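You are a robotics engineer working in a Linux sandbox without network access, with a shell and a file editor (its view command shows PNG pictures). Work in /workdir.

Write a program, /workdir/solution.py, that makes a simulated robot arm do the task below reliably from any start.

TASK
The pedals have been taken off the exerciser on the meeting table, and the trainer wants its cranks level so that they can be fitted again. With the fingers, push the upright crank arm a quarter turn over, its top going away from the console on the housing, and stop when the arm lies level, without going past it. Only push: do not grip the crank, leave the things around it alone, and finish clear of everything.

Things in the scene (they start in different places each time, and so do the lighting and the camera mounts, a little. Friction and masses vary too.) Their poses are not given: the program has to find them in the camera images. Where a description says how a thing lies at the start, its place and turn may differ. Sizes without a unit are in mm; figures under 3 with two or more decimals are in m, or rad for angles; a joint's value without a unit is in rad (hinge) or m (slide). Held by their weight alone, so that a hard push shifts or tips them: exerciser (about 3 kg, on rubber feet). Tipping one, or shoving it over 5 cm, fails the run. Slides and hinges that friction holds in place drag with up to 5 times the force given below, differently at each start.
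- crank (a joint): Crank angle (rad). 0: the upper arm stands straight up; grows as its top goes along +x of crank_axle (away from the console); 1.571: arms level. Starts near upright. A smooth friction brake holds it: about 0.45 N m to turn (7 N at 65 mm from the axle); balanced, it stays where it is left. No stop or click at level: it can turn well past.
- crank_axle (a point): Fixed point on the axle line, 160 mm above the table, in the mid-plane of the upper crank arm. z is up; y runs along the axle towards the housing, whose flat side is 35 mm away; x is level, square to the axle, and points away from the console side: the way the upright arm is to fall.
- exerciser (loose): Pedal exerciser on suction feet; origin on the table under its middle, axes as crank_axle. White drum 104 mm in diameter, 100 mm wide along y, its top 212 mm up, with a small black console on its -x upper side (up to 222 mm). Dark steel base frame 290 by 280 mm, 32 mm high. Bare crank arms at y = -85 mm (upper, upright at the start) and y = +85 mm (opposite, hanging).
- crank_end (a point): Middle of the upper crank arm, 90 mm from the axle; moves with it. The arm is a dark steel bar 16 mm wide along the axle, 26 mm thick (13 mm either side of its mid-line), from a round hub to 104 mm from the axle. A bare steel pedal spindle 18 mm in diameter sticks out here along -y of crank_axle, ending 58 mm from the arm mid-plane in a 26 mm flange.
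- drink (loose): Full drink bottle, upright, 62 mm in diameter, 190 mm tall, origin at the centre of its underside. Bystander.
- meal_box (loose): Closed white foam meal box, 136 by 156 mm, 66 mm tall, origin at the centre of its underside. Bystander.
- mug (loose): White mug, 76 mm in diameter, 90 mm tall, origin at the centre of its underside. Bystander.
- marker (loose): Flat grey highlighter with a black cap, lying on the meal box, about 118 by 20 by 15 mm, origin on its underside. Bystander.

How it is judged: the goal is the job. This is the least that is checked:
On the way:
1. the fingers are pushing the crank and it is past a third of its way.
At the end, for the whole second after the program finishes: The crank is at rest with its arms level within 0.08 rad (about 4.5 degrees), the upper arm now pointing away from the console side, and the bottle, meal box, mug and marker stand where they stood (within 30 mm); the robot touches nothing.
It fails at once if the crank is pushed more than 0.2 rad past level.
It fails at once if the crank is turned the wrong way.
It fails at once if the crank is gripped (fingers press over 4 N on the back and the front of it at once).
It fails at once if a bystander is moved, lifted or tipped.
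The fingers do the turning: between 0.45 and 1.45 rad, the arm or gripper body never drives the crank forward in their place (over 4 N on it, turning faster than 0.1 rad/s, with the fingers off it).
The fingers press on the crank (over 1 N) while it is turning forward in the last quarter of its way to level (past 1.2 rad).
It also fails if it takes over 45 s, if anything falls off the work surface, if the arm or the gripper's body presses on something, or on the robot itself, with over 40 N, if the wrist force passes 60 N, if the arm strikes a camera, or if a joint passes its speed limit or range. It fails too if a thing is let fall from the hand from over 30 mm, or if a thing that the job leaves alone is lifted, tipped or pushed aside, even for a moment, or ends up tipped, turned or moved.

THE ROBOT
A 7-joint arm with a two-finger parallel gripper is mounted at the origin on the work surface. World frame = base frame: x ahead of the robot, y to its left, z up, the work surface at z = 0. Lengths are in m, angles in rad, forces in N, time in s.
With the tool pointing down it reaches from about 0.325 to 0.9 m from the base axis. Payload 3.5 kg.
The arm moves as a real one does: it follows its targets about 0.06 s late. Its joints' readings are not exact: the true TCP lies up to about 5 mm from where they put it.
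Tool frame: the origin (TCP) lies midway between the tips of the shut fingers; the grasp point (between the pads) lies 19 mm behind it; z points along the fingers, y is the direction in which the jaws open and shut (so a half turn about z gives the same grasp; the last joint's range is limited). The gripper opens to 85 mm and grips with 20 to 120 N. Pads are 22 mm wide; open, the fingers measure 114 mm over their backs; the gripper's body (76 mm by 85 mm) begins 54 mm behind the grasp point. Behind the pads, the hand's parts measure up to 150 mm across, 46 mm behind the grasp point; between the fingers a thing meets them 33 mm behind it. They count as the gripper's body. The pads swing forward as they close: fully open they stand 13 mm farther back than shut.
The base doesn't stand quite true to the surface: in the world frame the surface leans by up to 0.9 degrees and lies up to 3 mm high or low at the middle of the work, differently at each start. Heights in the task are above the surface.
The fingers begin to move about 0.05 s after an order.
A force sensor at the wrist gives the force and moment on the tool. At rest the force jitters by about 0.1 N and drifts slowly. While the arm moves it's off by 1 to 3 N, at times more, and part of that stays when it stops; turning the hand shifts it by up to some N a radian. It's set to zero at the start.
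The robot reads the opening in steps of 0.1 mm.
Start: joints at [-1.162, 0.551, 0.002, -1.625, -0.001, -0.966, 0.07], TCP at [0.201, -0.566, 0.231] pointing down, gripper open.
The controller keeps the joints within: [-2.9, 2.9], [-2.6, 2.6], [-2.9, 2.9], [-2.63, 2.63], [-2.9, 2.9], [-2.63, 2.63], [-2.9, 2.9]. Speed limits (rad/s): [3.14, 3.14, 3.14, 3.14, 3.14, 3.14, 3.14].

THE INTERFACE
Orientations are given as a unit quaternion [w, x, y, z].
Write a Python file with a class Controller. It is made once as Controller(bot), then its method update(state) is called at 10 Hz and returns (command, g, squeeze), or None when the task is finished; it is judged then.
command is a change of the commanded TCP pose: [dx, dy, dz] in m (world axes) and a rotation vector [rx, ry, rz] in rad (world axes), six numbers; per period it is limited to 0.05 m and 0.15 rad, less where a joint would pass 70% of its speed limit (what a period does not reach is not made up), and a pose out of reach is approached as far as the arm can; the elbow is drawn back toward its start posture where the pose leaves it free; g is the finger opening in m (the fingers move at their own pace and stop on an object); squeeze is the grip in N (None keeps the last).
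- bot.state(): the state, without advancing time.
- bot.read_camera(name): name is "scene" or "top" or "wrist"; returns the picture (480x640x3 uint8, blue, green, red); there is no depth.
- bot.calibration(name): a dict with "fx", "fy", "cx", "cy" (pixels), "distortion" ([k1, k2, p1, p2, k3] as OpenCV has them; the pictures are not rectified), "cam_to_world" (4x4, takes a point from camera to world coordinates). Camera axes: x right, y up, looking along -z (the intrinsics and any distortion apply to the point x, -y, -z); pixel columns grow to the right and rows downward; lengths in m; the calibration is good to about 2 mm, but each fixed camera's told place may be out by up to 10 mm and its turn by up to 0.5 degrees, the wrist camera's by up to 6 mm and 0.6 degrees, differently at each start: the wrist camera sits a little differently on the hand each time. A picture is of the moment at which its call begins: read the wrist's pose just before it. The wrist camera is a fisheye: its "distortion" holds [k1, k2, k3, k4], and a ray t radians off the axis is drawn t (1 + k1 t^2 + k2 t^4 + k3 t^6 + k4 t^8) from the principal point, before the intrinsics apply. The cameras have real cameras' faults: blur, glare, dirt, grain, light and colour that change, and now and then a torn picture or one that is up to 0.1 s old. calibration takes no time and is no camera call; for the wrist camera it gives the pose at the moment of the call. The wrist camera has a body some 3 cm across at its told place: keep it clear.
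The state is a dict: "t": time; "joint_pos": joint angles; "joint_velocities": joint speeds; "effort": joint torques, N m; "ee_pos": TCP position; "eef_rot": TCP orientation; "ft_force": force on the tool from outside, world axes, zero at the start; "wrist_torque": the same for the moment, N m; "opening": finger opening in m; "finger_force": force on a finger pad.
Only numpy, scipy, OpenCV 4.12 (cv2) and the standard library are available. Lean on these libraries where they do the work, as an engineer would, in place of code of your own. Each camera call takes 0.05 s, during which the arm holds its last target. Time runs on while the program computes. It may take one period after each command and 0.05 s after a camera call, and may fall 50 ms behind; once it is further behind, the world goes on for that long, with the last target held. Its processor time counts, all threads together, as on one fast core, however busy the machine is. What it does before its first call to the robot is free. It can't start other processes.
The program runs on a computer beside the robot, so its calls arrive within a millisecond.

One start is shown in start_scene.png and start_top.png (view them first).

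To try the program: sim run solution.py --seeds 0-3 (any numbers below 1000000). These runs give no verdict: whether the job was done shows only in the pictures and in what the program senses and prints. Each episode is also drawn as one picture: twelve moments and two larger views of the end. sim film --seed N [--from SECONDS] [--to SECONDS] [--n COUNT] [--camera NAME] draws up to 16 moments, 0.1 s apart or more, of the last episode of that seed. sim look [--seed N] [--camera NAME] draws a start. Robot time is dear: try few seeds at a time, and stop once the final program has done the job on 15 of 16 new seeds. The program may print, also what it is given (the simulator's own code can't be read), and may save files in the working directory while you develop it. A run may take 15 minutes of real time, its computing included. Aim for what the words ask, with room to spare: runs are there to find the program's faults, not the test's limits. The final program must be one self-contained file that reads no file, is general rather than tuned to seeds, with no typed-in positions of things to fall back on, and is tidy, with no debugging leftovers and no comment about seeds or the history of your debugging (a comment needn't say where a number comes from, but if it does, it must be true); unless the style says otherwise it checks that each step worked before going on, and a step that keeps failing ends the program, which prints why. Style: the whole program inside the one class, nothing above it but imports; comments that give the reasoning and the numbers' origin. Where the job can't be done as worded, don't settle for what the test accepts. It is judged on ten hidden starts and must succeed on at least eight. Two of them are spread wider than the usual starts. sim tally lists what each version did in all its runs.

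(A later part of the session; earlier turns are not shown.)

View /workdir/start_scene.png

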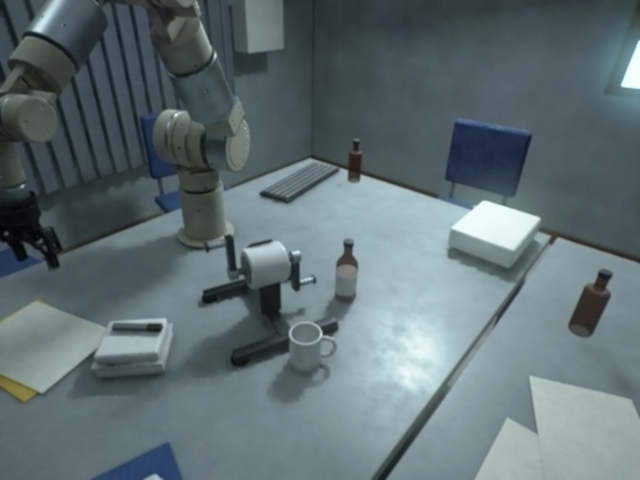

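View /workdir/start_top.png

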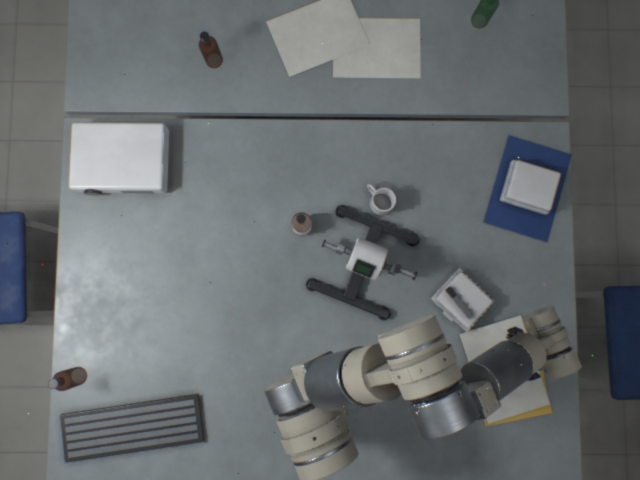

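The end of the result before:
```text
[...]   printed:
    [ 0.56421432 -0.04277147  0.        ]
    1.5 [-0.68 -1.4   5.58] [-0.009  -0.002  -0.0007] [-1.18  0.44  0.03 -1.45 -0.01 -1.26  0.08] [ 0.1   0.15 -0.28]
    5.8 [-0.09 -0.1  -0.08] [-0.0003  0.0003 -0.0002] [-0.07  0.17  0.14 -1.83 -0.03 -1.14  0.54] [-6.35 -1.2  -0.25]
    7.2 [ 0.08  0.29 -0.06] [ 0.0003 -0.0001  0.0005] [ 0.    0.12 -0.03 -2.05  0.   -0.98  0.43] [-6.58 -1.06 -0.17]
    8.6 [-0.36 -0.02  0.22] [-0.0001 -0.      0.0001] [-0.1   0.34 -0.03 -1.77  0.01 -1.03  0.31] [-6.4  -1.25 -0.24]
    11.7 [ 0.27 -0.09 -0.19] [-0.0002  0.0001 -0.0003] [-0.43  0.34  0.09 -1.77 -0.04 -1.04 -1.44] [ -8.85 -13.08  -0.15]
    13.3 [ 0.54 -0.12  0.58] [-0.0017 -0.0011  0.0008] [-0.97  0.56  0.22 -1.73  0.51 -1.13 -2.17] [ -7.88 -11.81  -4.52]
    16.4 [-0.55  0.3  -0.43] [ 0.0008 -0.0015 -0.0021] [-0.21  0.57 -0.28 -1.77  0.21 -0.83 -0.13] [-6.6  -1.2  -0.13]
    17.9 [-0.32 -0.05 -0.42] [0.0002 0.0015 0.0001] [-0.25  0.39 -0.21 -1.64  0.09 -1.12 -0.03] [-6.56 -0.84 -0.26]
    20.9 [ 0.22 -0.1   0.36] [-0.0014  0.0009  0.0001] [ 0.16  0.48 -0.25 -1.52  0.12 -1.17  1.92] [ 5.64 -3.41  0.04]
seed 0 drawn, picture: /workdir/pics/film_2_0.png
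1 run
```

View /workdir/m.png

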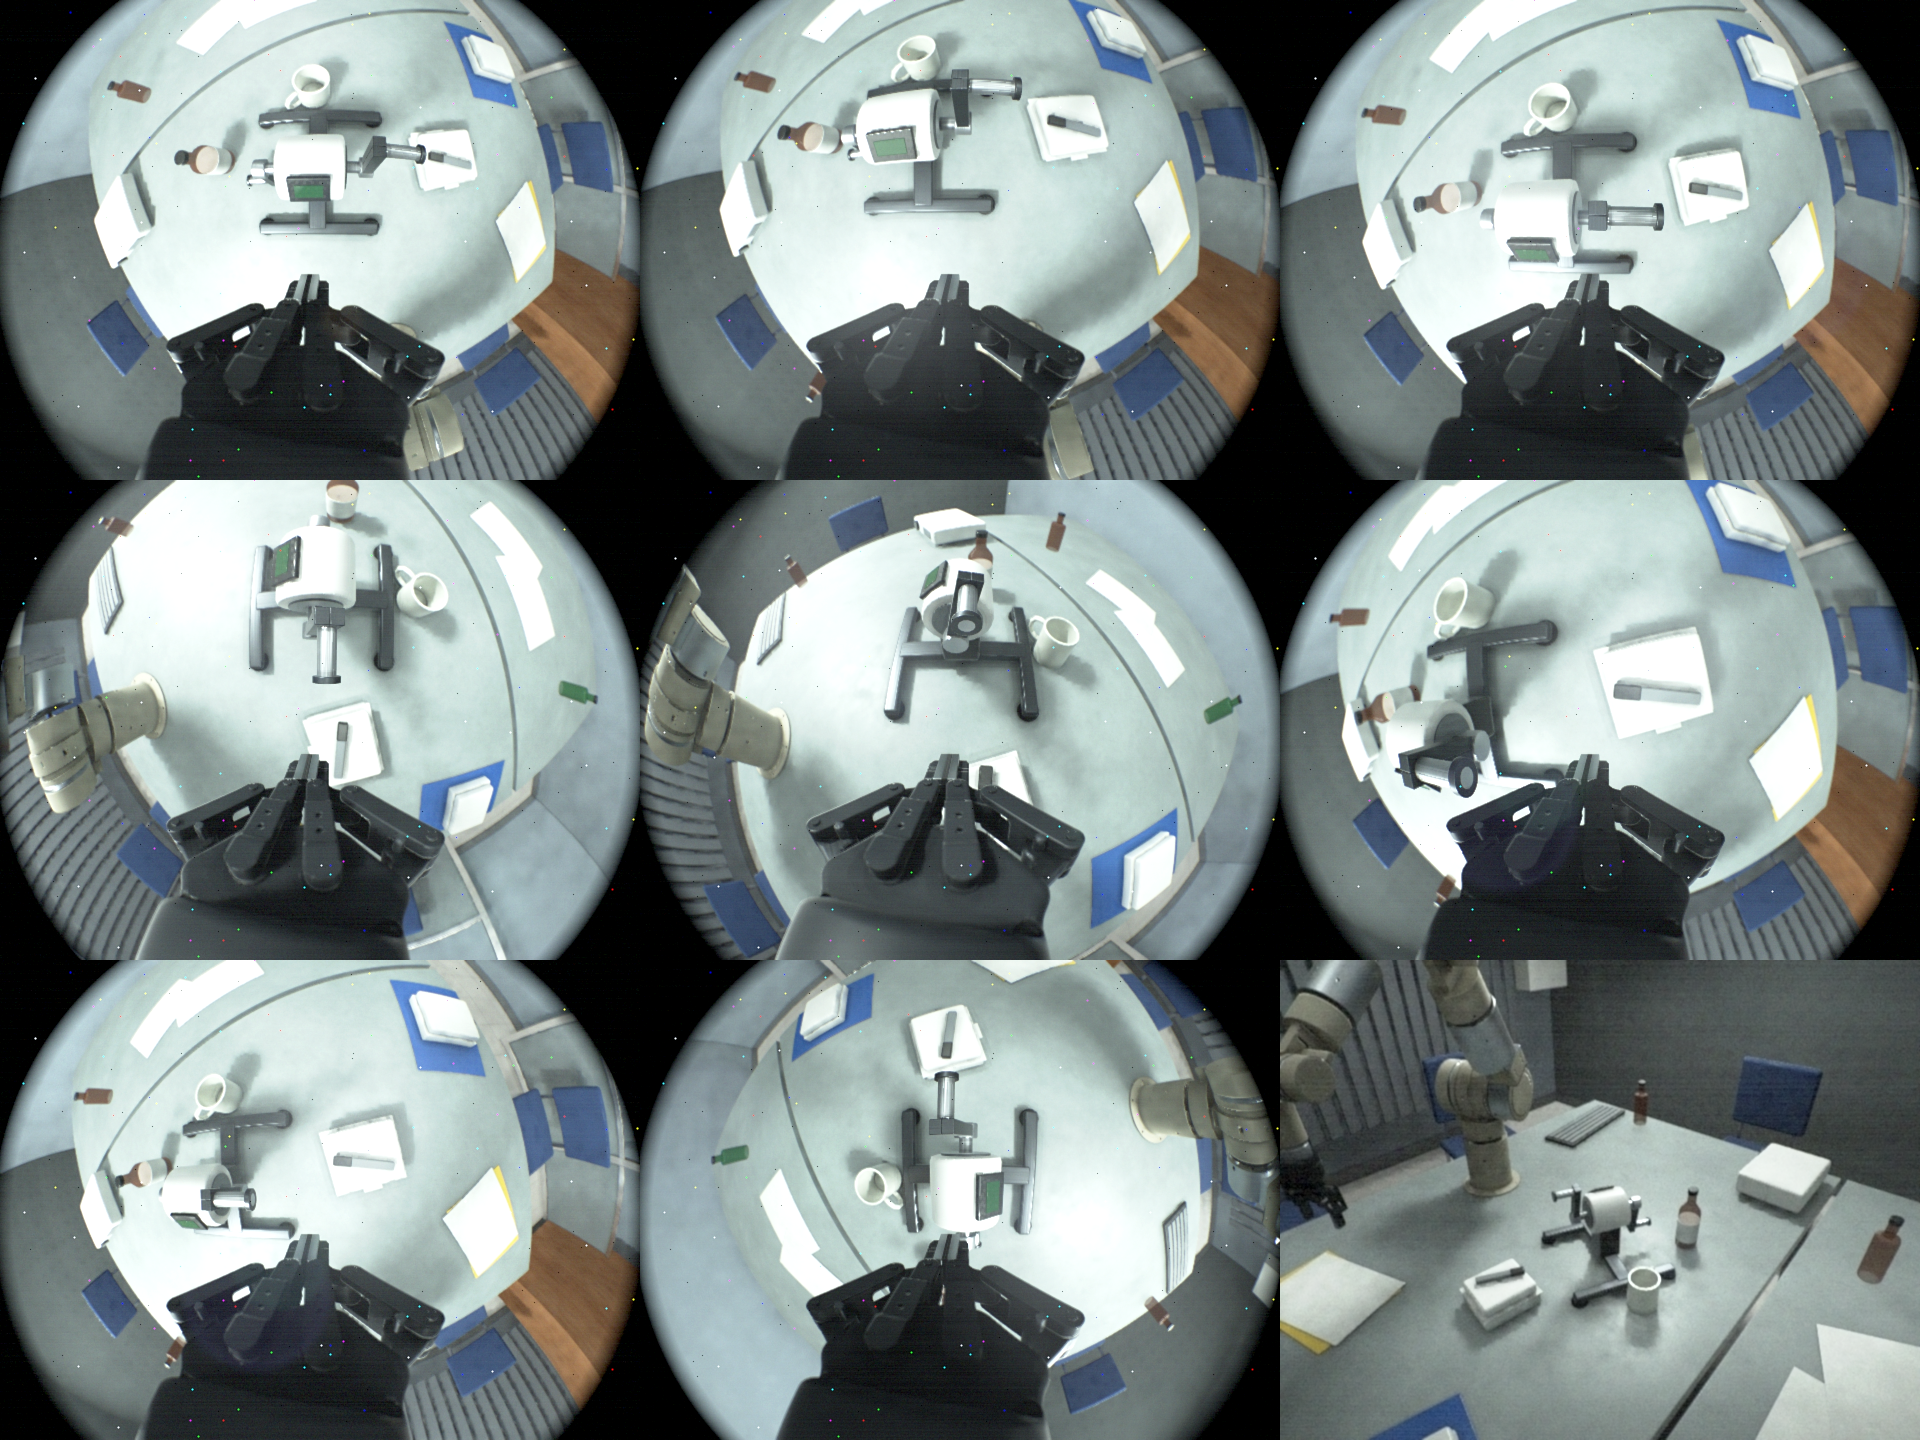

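```bash
cd /workdir; python3 -c "
import cv2,numpy as np,pickle
v,l=pickle.load(open('data/c0.pkl','rb'))
I=[x[1] for x in v[2:]]
C=[(0,240,60),(1,200,40),(2,195,110),(3,225,25),(4,225,60),(7,215,95)]
I=[cv2.resize(I[i][y:y+200,x:x+200],None,fx=3.2,fy=3.2,interpolation=cv2.INTER_CUBIC) for i,x,y in C]
cv2.imwrite('m.png',np.vstack([np.hstack(I[i:i+3]) for i in (0,3)]))
for s in l[15:62:3]: print(round(s['t'],1),s['ft_force'].round(2),s['opening'],s['finger_force'])
"
```

View /workdir/m.png

View /workdir/pics/film_2_0.png

```text
1.6 [ 0.16  0.36 -0.15] 0.0 0.0
1.9 [ 0.06 -0.32 -0.29] 0.0 0.0
2.2 [-1.38 -0.32 -0.11] 0.0 0.0
2.5 [-1.47 -0.06 -0.63] 0.0 0.0
2.8 [-0.92  0.07 -1.31] 0.0 0.0
3.1 [-1.63  1.17  0.26] 0.0 0.0
3.4 [-3.78 -0.53  0.4 ] 0.0 0.0
3.7 [-3.9  -0.58  0.18] 0.0 0.0
4.0 [-5.44  0.44 -0.44] 0.0 0.0
4.3 [-4.89 -0.69  0.24] 0.0 0.0
4.6 [-5.13 -0.17 -0.23] 0.0 0.0
4.9 [-5.57 -1.22  0.07] 0.0 0.0
5.2 [-6.24 -1.58 -0.56] 0.0 0.0
5.5 [-6.42 -1.21 -0.26] 0.0 0.0
5.8 [-6.35 -1.2  -0.25] 0.0 0.0
6.2 [-5.97 -0.74  0.62] 0.0 0.0
```

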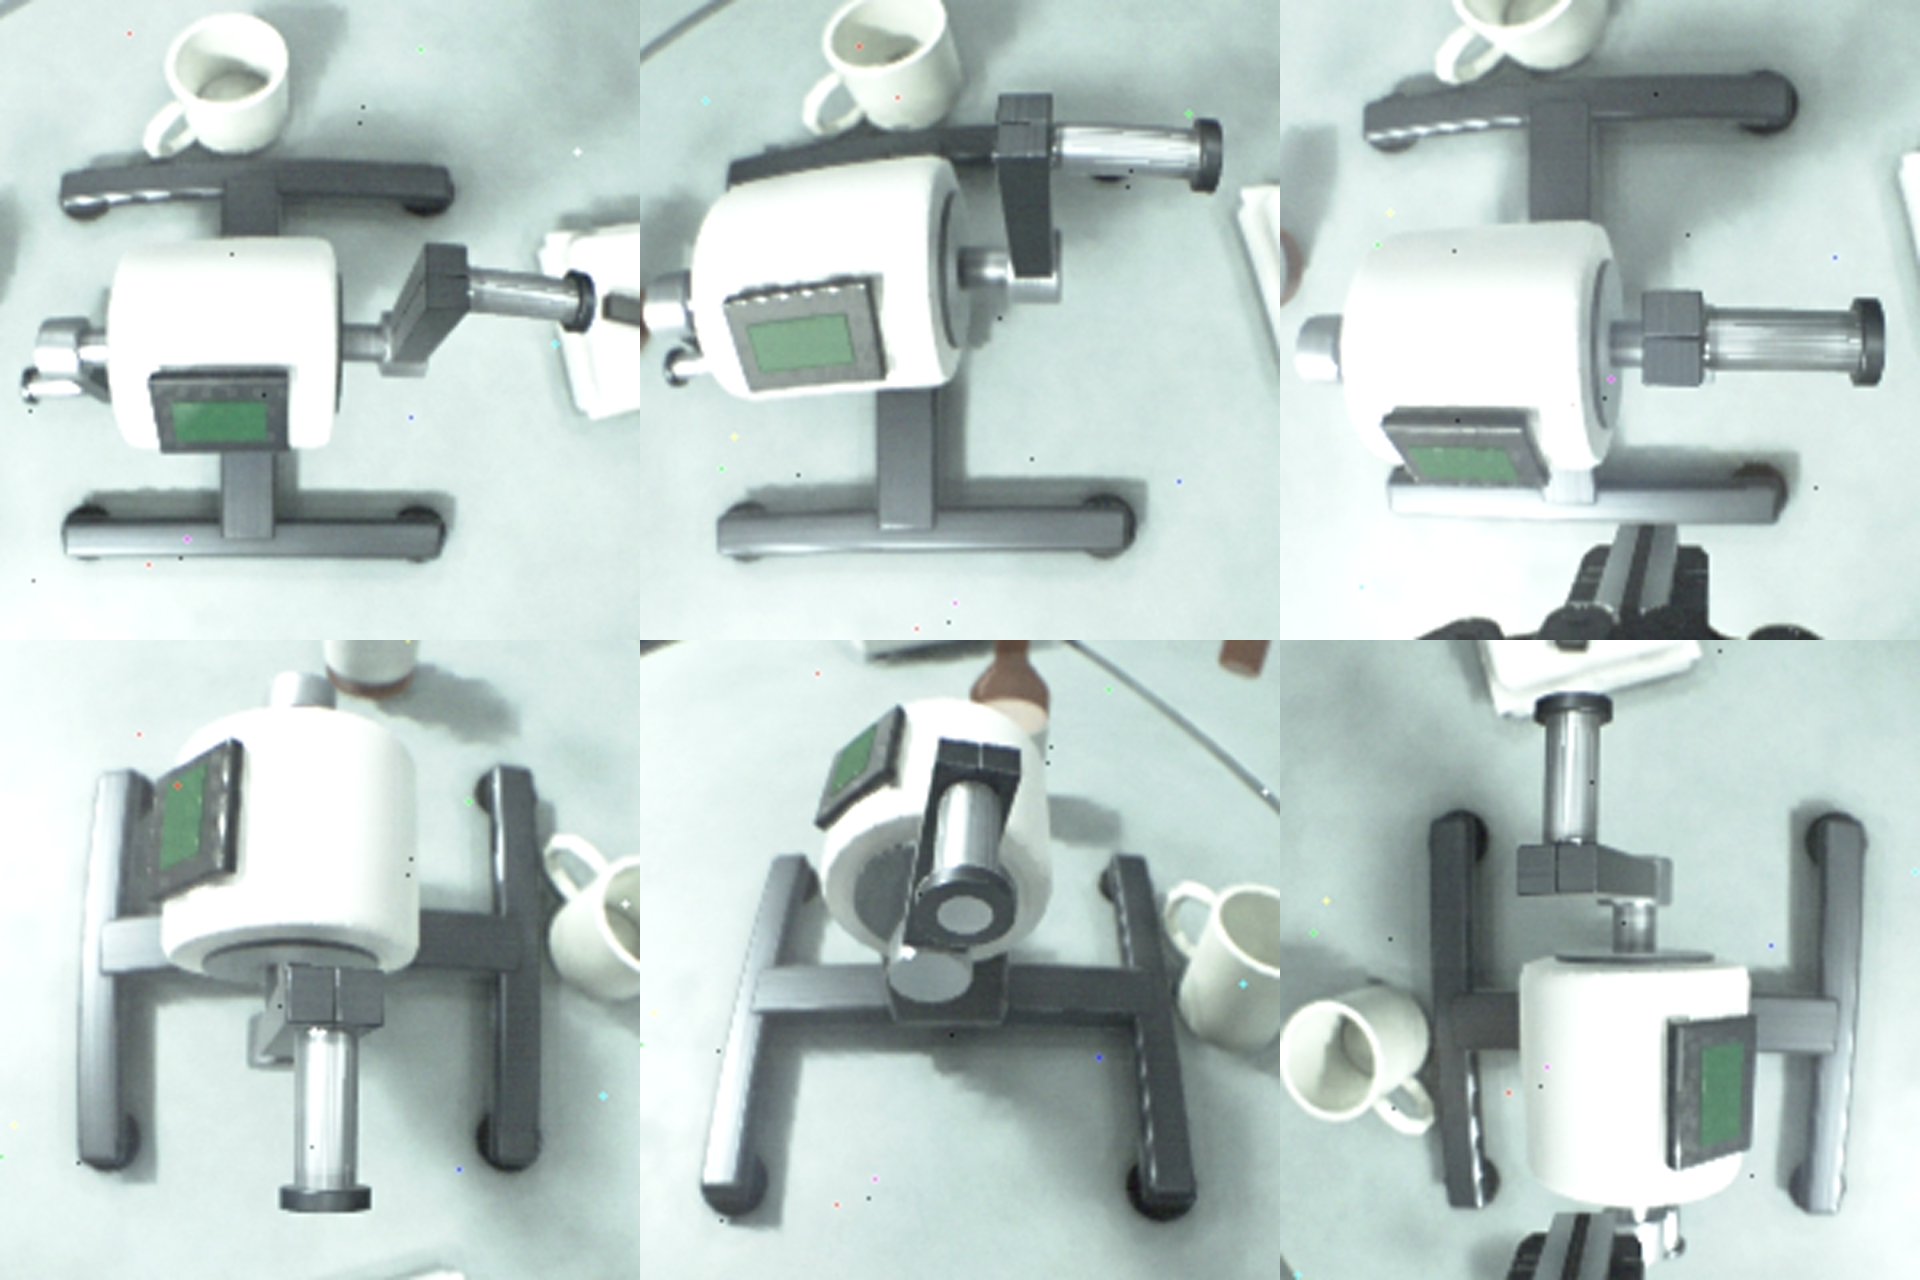

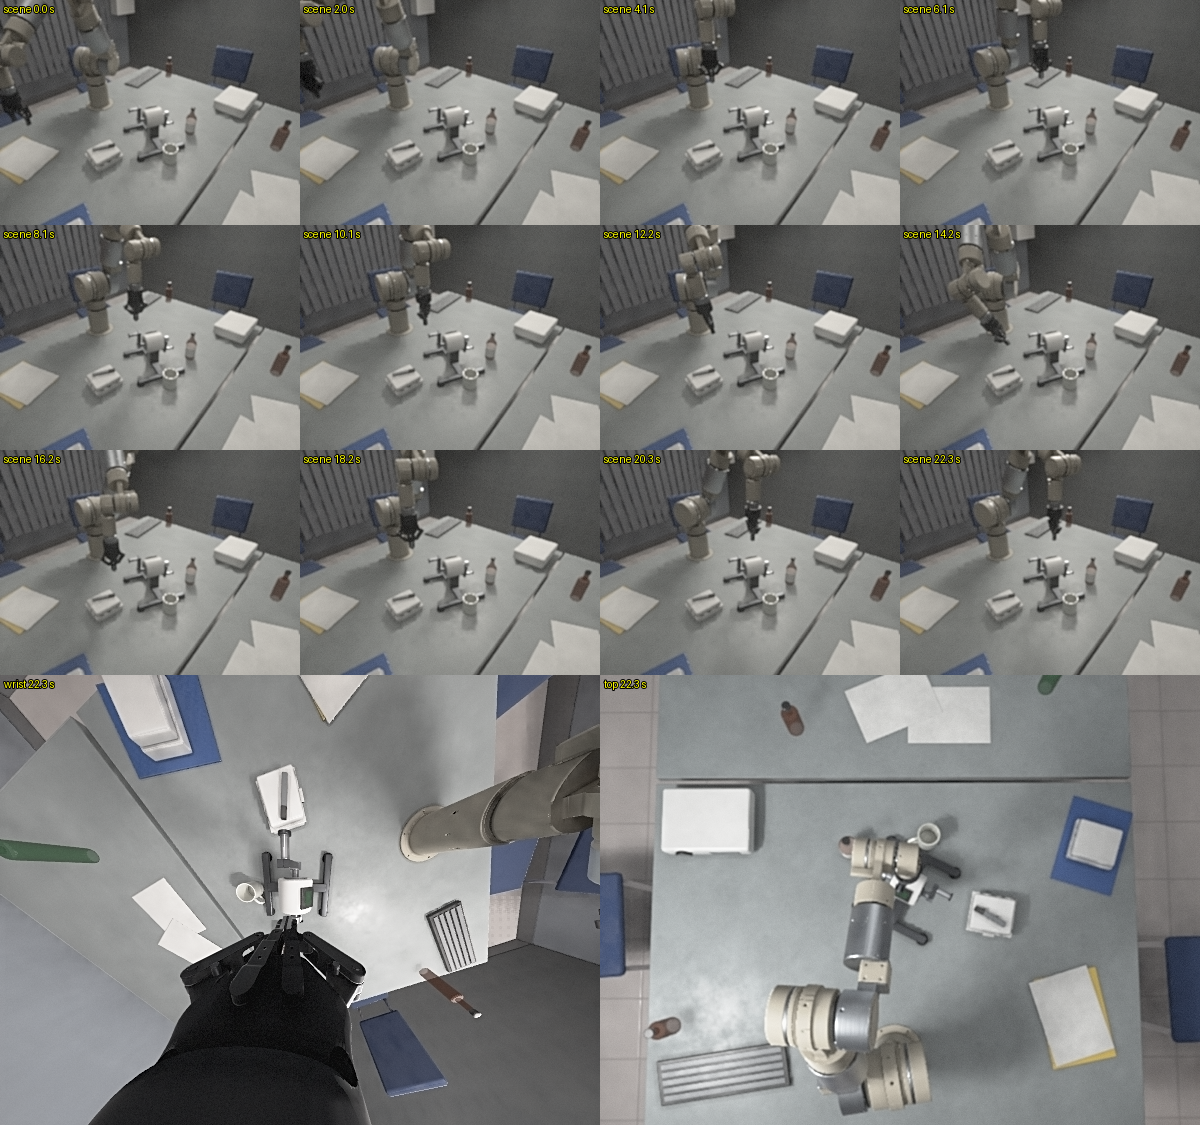

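```bash
cd /workdir; cat > dev/geo.py <<'E'
# triangulate hand-picked points to get undocumented dimensions
import numpy as np, cv2, pickle
from scipy.spatial.transform import Rotation as Rot
from scipy.optimize import least_squares
np.set_printoptions(precision=1,suppress=True)
v,l=pickle.load(open('data/c0.pkl','rb')); v=v[2:]
C=[(0,240,60),(1,200,40),(2,195,110),(3,225,25),(4,225,60),(7,215,95)]
def proj(P,c,e):
    T=c['cam_to_world']; p=Rot.from_rotvec(e[3:]).inv().apply((P-T[:3,3])@T[:3,:3]-e[:3])*[1,-1,-1]
    K=np.array([[c['fx'],0,c['cx']],[0,c['fy'],c['cy']],[0,0,1]])
    return cv2.fisheye.projectPoints(p.reshape(1,-1,3),np.zeros(3),np.zeros(3),K,np.array(c['distortion']))[0].reshape(-1,2)
pts={'scr_tl':{0:(172,402),1:(747,317),2:(1402,446),3:(207,763),4:(880,729),5:(1701,1150)},
'scr_tr':{0:(268,402),1:(848,311),2:(1507,447),3:(199,858),4:(868,763),5:(1703,1044)},
'scr_bl':{0:(177,440),1:(759,371),3:(170,778),5:(1741,1139)},
'scr_br':{0:(268,440),1:(855,364),2:(1519,479),3:(160,871),4:(832,793),5:(1743,1041)},
'con_tl':{0:(150,374),1:(724,294),2:(1381,414),3:(238,741),4:(903,705),5:(1671,1168)},
'con_tr':{0:(287,373),1:(868,279),2:(1530,412),3:(234,870),4:(893,768),5:(1671,1019)},
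'con_br':{0:(288,450),1:(880,380),2:(1546,487),3:(132,899),4:(818,826),5:(1755,1016)},
'arm_fr':{0:(467,245),1:(1052,94),2:(1702,292),3:(383,1022),4:(1021,763),5:(1519,846)},
'arm_fl':{0:(427,244),1:(999,94),2:(1645,292),3:(380,968),4:(1019,746),5:(1518,894)},
'arm_br':{0:(468,306),1:(1052,152),2:(1700,385),3:(288,1021),4:(935,755),5:(1596,846)},
'spine_br':{0:(272,538),1:(933,526),3:(101,971),4:(752,1010),5:(1836,999)},
'spine_bl':{0:(224,538),1:(880,528),3:(103,921),4:(760,973),5:(1834,1051)},
'barb_r':{0:(443,540),1:(1124,527),3:(103,1158),4:(727,1186),5:(1847,820)},
'barb_l':{0:(64,537),1:(718,530),3:(118,770),4:(790,857),5:(1829,1208)},
'barf_r':{0:(450,180),2:(1785,95),3:(517,1160),4:(1171,1188),5:(1450,821)},
'barf_l':{0:(62,185),2:(1365,115),3:(511,768),4:(1130,857),5:(1468,1205)},
'flange':{4:(965,915),2:(1884,342),3:(325,1211),5:(1573,695)}}
N=list(pts)
def res(x):
    e=x[:6]; r=[e[:3]/.003,e[3:]/.006]
    for i,n in enumerate(N):
        for k,(a,b) in pts[n].items():
            j,x0,y0=C[k]; uv=np.array([(a%640+.5)/3.2-.5+x0,(b%640+.5)/3.2-.5+y0])
            r.append((proj(x[6+3*i:9+3*i],v[j][2],e)[0]-uv)/.5)
    return np.concatenate(r)
s=least_squares(res,np.r_[np.zeros(6),np.tile([.56,-.04,.15],len(N))],loss='soft_l1')
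print(s.x[:6]*1e3,np.std(s.fun)*.5); P=dict(zip(N,s.x[6:].reshape(-1,3)))
o=np.mean([P[k] for k in N if k.startswith('bar')],0); y=P['barb_l']-P['barb_r']+P['barf_l']-P['barf_r']; x=P['barf_l']+P['barf_r']-P['barb_l']-P['barb_r']
R=Rot.align_vectors([x,y],[[1,0,0],[0,1,0]])[0]; print(o*1e3,R.as_euler('xyz',degrees=True))
for n in N: print(n,R.inv().apply(P[n]-o)*1e3+[0,0,30])
E
python3 dev/geo.py
```

```text
[-3.1  0.5  2.9  1.1 -7.   1.9] 0.7921674873047814
[557.9 -41.   33.4] [ -0.2   0.2 -26.5]
scr_tl [-27.5  17.4 217.9]
scr_tr [-27.6 -23.6 218.2]
scr_bl [-44.9  18.4 205.3]
scr_br [-45.3 -22.2 203.6]
con_tl [-15.9  25.5 221.7]
con_tr [-15.3 -31.5 219.3]
con_br [-51.7 -30.4 193.4]
arm_fr [ 32.5 -95.  264.7]
arm_fl [ 32.2 -80.1 262.2]
arm_br [  8.3 -94.9 267.6]
spine_br [-128.6  -17.4   34.1]
spine_bl [-130.4   18.1   29.5]
barb_r [-129.5 -137.2   28.2]
barb_l [-130.4  136.4   31.8]
barf_r [ 128.7 -136.7   31.8]
barf_l [131.2 137.5  28.2]
flange [  18.  -147.6  251.5]
```

```bash
cd /workdir; cat > dev/vis.py <<'E'
import cv2
import numpy as np
from scipy.optimize import least_squares
from scipy.spatial.transform import Rotation as Rot

class Vis:
    AXLE_Z=0.160; ARM_Y=-0.085
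    G=dict(bz0=10,bz1=32,bh=15,ch=5,sp=18,spz=33,cx=-30,cz=203,cl=22.5,ct=5,ca=-37,cw=29,hub=17,hw=10,ax=9,fl=6,dw=45,bl=140,fy=58)
    def build_model(self,G):
        g=type('g',(),G)
        def box(x,z,hx,hz,deg=0):
            corners=np.array([[hx,hz],[-hx,hz],[-hx,-hz],[hx,-hz]])
            c,s=np.cos(np.radians(deg)),np.sin(np.radians(deg))
            return corners@[[c,-s],[s,c]]+[x,z]
        def disc(z,r):
            a=np.linspace(0,2*np.pi,24,endpoint=False)
            return np.c_[r*np.cos(a),z+r*np.sin(a)]
        a=np.array([[g.bh,g.bz1-g.ch],[g.bh-g.ch,g.bz1],[-g.bh+g.ch,g.bz1],[-g.bh,g.bz1-g.ch],[-g.bh,g.bz0+g.ch],[-g.bh+g.ch,g.bz0],[g.bh-g.ch,g.bz0],[g.bh,g.bz0+g.ch]])
        parts=[(a+[130,0],-g.bl,g.bl,-1,0),(a-[130,0],-g.bl,g.bl,-1,0),
               (box(0,g.spz-10,130,10),-g.sp,g.sp,-1,0),
               (box(0,75,35,45),-22,22,0,0),
               (disc(160,52),-g.dw,g.dw,1,0),
               (box(g.cx,g.cz,g.cl,g.ct,g.ca),-g.cw,g.cw,-1,0),
               (disc(160,g.ax),-85,85,0,0),
               (disc(160,g.hub),-85-g.hw,-85+g.hw,0,0),
               (box(0,212,13,52),-93,-77,-1,1),
               (disc(250,9),-85-g.fy+g.fl,-93,0,1),
               (disc(250,13),-85-g.fy,-85-g.fy+g.fl,-1,1)]
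        rows,planes,first=[],[],[]
        for k,(poly,y0,y1,tone,turns) in enumerate(parts):
            v=np.insert(poly,1,0,axis=1)/1e3; ey=np.array([0,1.,0]); y0/=1e3;y1/=1e3
            side=np.roll(v,-1,0)-v
            n=np.cross(side,ey); n/=-np.linalg.norm(n,axis=1)[:,None]
            first.append(len(planes))
            planes+=[(*m,m@p,turns) for m,p in zip([*n,-ey,ey],[*v,y0*ey,y1*ey])]
            for i in range(len(v)):
                for a,d,other in ((v[i]+y0*ey,(y1-y0)*ey,n[i-1]),(v[i]+y0*ey,side[i],-ey),(v[i]+y1*ey,side[i],ey)):
                    L=np.linalg.norm(d); m=max(1,int(L/(0.003 if turns else 0.007)))
                    rows+=[(*(a+d*(j+.5)/m),*(d/L),*n[i],*other,tone,turns,k) for j in range(m)]
        self.edges,self.planes,self.first=np.array(rows),np.array(planes),first
    def turn(self,v,angle,turns,point=True):
        c=np.array([0,0,self.AXLE_Z*point])
        return np.where(turns[:,None]>0,(v-c)@Rot.from_euler('y',angle).as_matrix().T+c,v)
    def camera(self,view,q):
        T=view['cam_to_world']; E=Rot.from_euler('xyz',q[3:6]).as_matrix()
        return E.T@T[:3,:3]@Rot.from_rotvec(q[10:13]).as_matrix(), E.T@(T[:3,3]+T[:3,:3]@q[7:10]-q[:3])
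    def project(self,view,q,pts,turns):
        R,c=self.camera(view,q)
        p=(self.turn(pts,q[6],turns)-c)@R*[1,-1,-1]
        return cv2.fisheye.distortPoints((p[:,:2]/p[:,2:])[None],view['K'],view['distortion'])[0]
    def outline(self,view,q):
        R,c=self.camera(view,q)
        eyes=self.turn(np.array([c,c]),-q[6],np.array([0,1]))
        e=self.edges; ray=eyes[e[:,13].astype(int)]-e[:,:3]
        e=e[(ray*e[:,6:9]).sum(1)*(ray*e[:,9:12]).sum(1)<0]
        turns=e[:,13]; pts=self.turn(e[:,:3],q[6],turns)
        pl=self.planes; n=self.turn(pl[:,:3],q[6],pl[:,4],False)
        room=pl[:,3]-(pl[:,:3]*eyes[pl[:,4].astype(int)]).sum(1)
        rate=(pts-c)@n.T; t=room/np.where(rate==0,1e-12,rate)
        enter=np.maximum.reduceat(np.where(rate<0,t,0),self.first,axis=1)
        leave=np.minimum.reduceat(np.where(rate>=0,t,0.995),self.first,axis=1)
        e=e[~(enter<np.minimum(leave,.995)-1e-4).any(1)]
        pts,turns=e[:,:3],e[:,13]
        uv=self.project(view,q,pts,turns)
        tang=self.project(view,q,pts+1e-3*e[:,3:6],turns)-uv
        out=self.project(view,q,pts+1e-3*(e[:,6:9]+e[:,9:12]),turns)-uv
        nrm=tang[:,::-1]*[1,-1]/(np.linalg.norm(tang,axis=1)[:,None]+1e-9)
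        nrm*=np.sign((nrm*out).sum(1))[:,None]
        ok=(uv[:,1]<view['tip_row'])&(uv[:,1]>8)&(abs(uv[:,0]-320)<250)
        return e[ok],uv[ok],nrm[ok]
    def contrast(self,view,uv,nrm,tone):
        g=cv2.remap(view['grad'],uv.astype(np.float32),None,cv2.INTER_LINEAR)
        d=(g*nrm).sum(-1); d=np.where(tone==0,abs(d),np.maximum(-tone*d,0))
        return d**2/(np.linalg.norm(g,axis=-1)+1e-6)
    def prep(self,img,cal,st):
        v=dict(cal); v['distortion']=np.array(v['distortion'],float); v['K']=np.array([[v['fx'],0,v['cx']],[0,v['fy'],v['cy']],[0,0,1]])
        g=cv2.cvtColor(cv2.medianBlur(img,3),cv2.COLOR_BGR2GRAY).astype(np.float32)
        g=cv2.GaussianBlur(g,(0,0),0.7); g/=np.median(g[40:260,170:470])
        v['grad']=np.dstack([cv2.Sobel(g,-1,1,0),cv2.Sobel(g,-1,0,1)])/8
        v['tip_row']=265; v['img']=img
        return v
    def match(self,view,q,reach):
        e,uv,nrm=self.outline(view,q)
        s=np.arange(-reach,reach+.01,.25)
        c=self.contrast(view,uv[:,None]+s[:,None]*nrm[:,None],nrm[:,None],e[:,12:13])
        best=c.argmax(1); ok=(best>0)&(best<len(s)-1)&(c.max(1)>0.015)
        return e[ok],(uv+s[best,None]*nrm)[ok],nrm[ok],ok.mean()
    def refine(self,views,q,prior,sig,reaches=(6,4,3,2,2)):
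        for reach in reaches:
            M=[self.match(v,q,reach) for v in views]
            def res(x):
                return np.concatenate([((self.project(v,x,e[:,:3],e[:,13])-uv)*n).sum(1) for v,(e,uv,n,_) in zip(views,M)]+[(x-prior)/sig])
            s=least_squares(res,q,loss='soft_l1',f_scale=.5,x_scale=sig,max_nfev=5); q=s.x
        return q,s.fun[:-13],[m[3] for m in M]
    def draw(self,view,q,z=3.2,size=200):
        e,uv,n=self.outline(view,q); c=((uv.min(0)+uv.max(0))/2-size/2).astype(int).clip(0,[640-size,480-size])
        I=cv2.resize(view['img'][c[1]:c[1]+size,c[0]:c[0]+size],None,fx=z,fy=z,interpolation=cv2.INTER_CUBIC)
        for p in (uv-c+.5)*z-.5: cv2.circle(I,tuple(np.round(p).astype(int)),1,(0,0,255),-1)
        return I
if __name__=='__main__':
    import pickle,time
    np.set_printoptions(precision=4,suppress=True,linewidth=150)
    V=Vis(); V.build_model(V.G)
    v,l=pickle.load(open('data/c0.pkl','rb')); vs=[V.prep(*v[2+i][1:]) for i in (0,1,2,3,4,7)]
    q=np.r_[.558,-.041,0.003,0,0,np.radians(-26.5),.19,np.zeros(6)]; sig=np.r_[.05,.05,.004,.01,.01,.2,.5,[.003]*3,[.006]*3]
    t=time.time(); p=q.copy(); q,r,f=V.refine(vs,q,p,sig); print(time.time()-t,q,np.median(abs(r)),len(r),f)
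    # geometry by coordinate search
    G=dict(V.G)
    def score(G):
        V.build_model(G); c=[]
        for w in vs:
            e,uv,n=V.outline(w,q); c.append(np.sqrt(V.contrast(w,uv,n,e[:,12])))
        return np.concatenate(c).mean()
    for it in range(3):
        for k in G:
            c=[G[k]+d for d in (-2,-1,-.5,0,.5,1,2) if k!='ch' or 1<G[k]+d<9]; G[k]=c[np.argmax([score({**G,k:x}) for x in c])]
        V.build_model(G); q,r,f=V.refine(vs,q,p,sig,(2,2)); print(G,q,np.median(abs(r)),f)
    I=[V.draw(w,q) for w in vs]
    cv2.imwrite('m.png',np.vstack([np.hstack(I[i:i+3]) for i in (0,3)]))
E
python3 dev/vis.py
```

View /workdir/m.png

```text
0.399899959564209 [ 0.5563 -0.0414  0.0046  0.0036  0.0115 -0.4577  0.1879 -0.0033  0.0005  0.001   0.0041 -0.0094  0.0013] 0.4975272010307408 1758 [np.float64(0.753393665158371), np.float64(0.7301980198019802), np.float64(0.7018970189701897), np.float64(0.5831381733021077), np.float64(0.6967032967032967), np.float64(0.7644110275689223)]
Traceback (most recent call last):
  File "/workdir/dev/vis.py", line 116, in <module>
    c=[G[k]+d for d in (-2,-1,-.5,0,.5,1,2) if k!='ch' or 1<G[k]+d<9]; G[k]=c[np.argmax([score({**G,k:x}) for x in c])]
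                                                                                         ~~~~~^^^^^^^^^^^
  File "/workdir/dev/vis.py", line 112, in score
    e,uv,n=V.outline(w,q); c.append(np.sqrt(V.contrast(w,uv,n,e[:,12])))
                                            ~~~~~~~~~~^^^^^^^^^^^^^^^^
  File "/workdir/dev/vis.py", line 72, in contrast
    g=cv2.remap(view['grad'],uv.astype(np.float32),None,cv2.INTER_LINEAR)
cv2.error: OpenCV(4.12.0) /io/opencv/modules/imgproc/src/imgwarp.cpp:1821: error: (-215:Assertion failed) ((map1.type() == CV_32FC2 || map1.type() == CV_16SC2) && map2.empty()) || (map1.type() == CV_32FC1 && map2.type() == CV_32FC1) in function 'remap'
```

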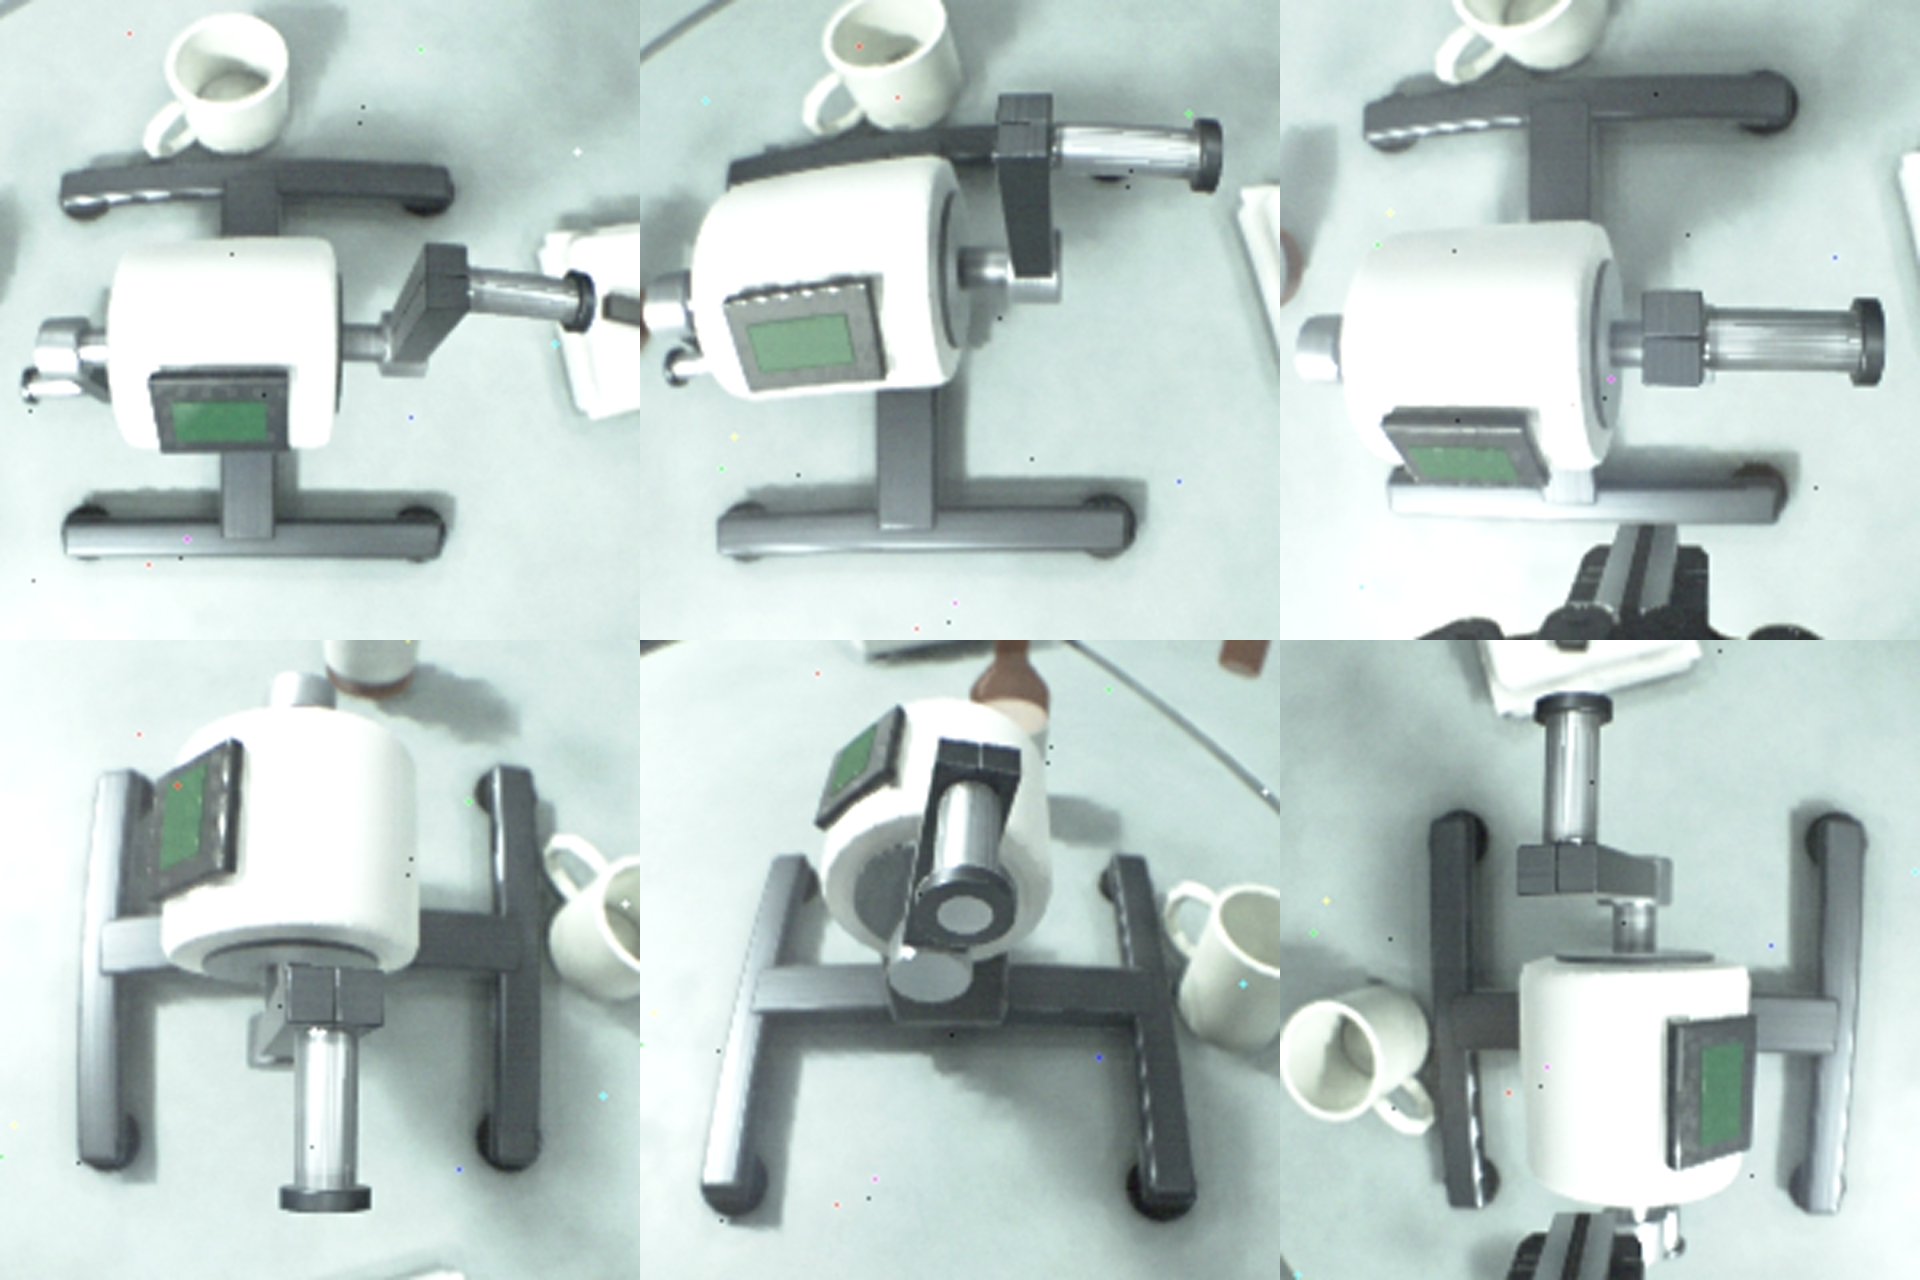

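```bash
cd /workdir; sed -i 's/V.contrast(w,uv,n,e\[:,12\])))/V.contrast(w,uv[None],n,e[:,12])[0]))/' dev/vis.py; python3 dev/vis.py
```

View /workdir/m.png

```text
0.39378857612609863 [ 0.5563 -0.0414  0.0046  0.0036  0.0115 -0.4577  0.1879 -0.0033  0.0005  0.001   0.0041 -0.0094  0.0013] 0.4975272010307408 1758 [np.float64(0.753393665158371), np.float64(0.7301980198019802), np.float64(0.7018970189701897), np.float64(0.5831381733021077), np.float64(0.6967032967032967), np.float64(0.7644110275689223)]
{'bz0': 8, 'bz1': 33, 'bh': 15.5, 'ch': 5.5, 'sp': 20, 'spz': 31, 'cx': -32, 'cz': 202, 'cl': 20.5, 'ct': 4, 'ca': -37, 'cw': 29, 'hub': 16, 'hw': 10.5, 'ax': 10, 'fl': 6.5, 'dw': 47, 'bl': 139.5, 'fy': 58} [ 0.5561 -0.0417  0.0046  0.0027  0.0094 -0.4584  0.1945 -0.003   0.0004  0.001   0.0041 -0.0085  0.0017] 0.5091432364164516 [np.float64(0.8187919463087249), np.float64(0.7960687960687961), np.float64(0.7282608695652174), np.float64(0.64), np.float64(0.7193763919821826), np.float64(0.8040201005025126)]
{'bz0': 6, 'bz1': 33.5, 'bh': 15.5, 'ch': 4.5, 'sp': 22, 'spz': 29, 'cx': -32.5, 'cz': 204, 'cl': 20.5, 'ct': 3.5, 'ca': -36.5, 'cw': 29, 'hub': 16, 'hw': 10.5, 'ax': 10, 'fl': 6.5, 'dw': 47.5, 'bl': 139.5, 'fy': 58} [ 0.5558 -0.0425  0.0043 -0.0007  0.0111 -0.4604  0.1922 -0.0028  0.0004  0.0015  0.0037 -0.0075  0.0018] 0.5087669296740207 [np.float64(0.8447488584474886), np.float64(0.8138957816377171), np.float64(0.768595041322314), np.float64(0.6555023923444976), np.float64(0.7228381374722838), np.float64(0.8087855297157622)]
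{'bz0': 4, 'bz1': 31.5, 'bh': 16.5, 'ch': 5.0, 'sp': 23, 'spz': 28.5, 'cx': -33.0, 'cz': 204, 'cl': 21.5, 'ct': 3.0, 'ca': -37.5, 'cw': 29, 'hub': 16, 'hw': 11.0, 'ax': 10, 'fl': 6.5, 'dw': 48.0, 'bl': 139.5, 'fy': 58} [ 0.5555 -0.0424  0.0041 -0.001   0.0133 -0.4603  0.1889 -0.0027  0.0006  0.0015  0.0027 -0.0077  0.0024] 0.5042569870052072 [np.float64(0.8584474885844748), np.float64(0.806930693069307), np.float64(0.76775956284153), np.float64(0.6842105263157895), np.float64(0.720620842572062), np.float64(0.7979539641943734)]
```

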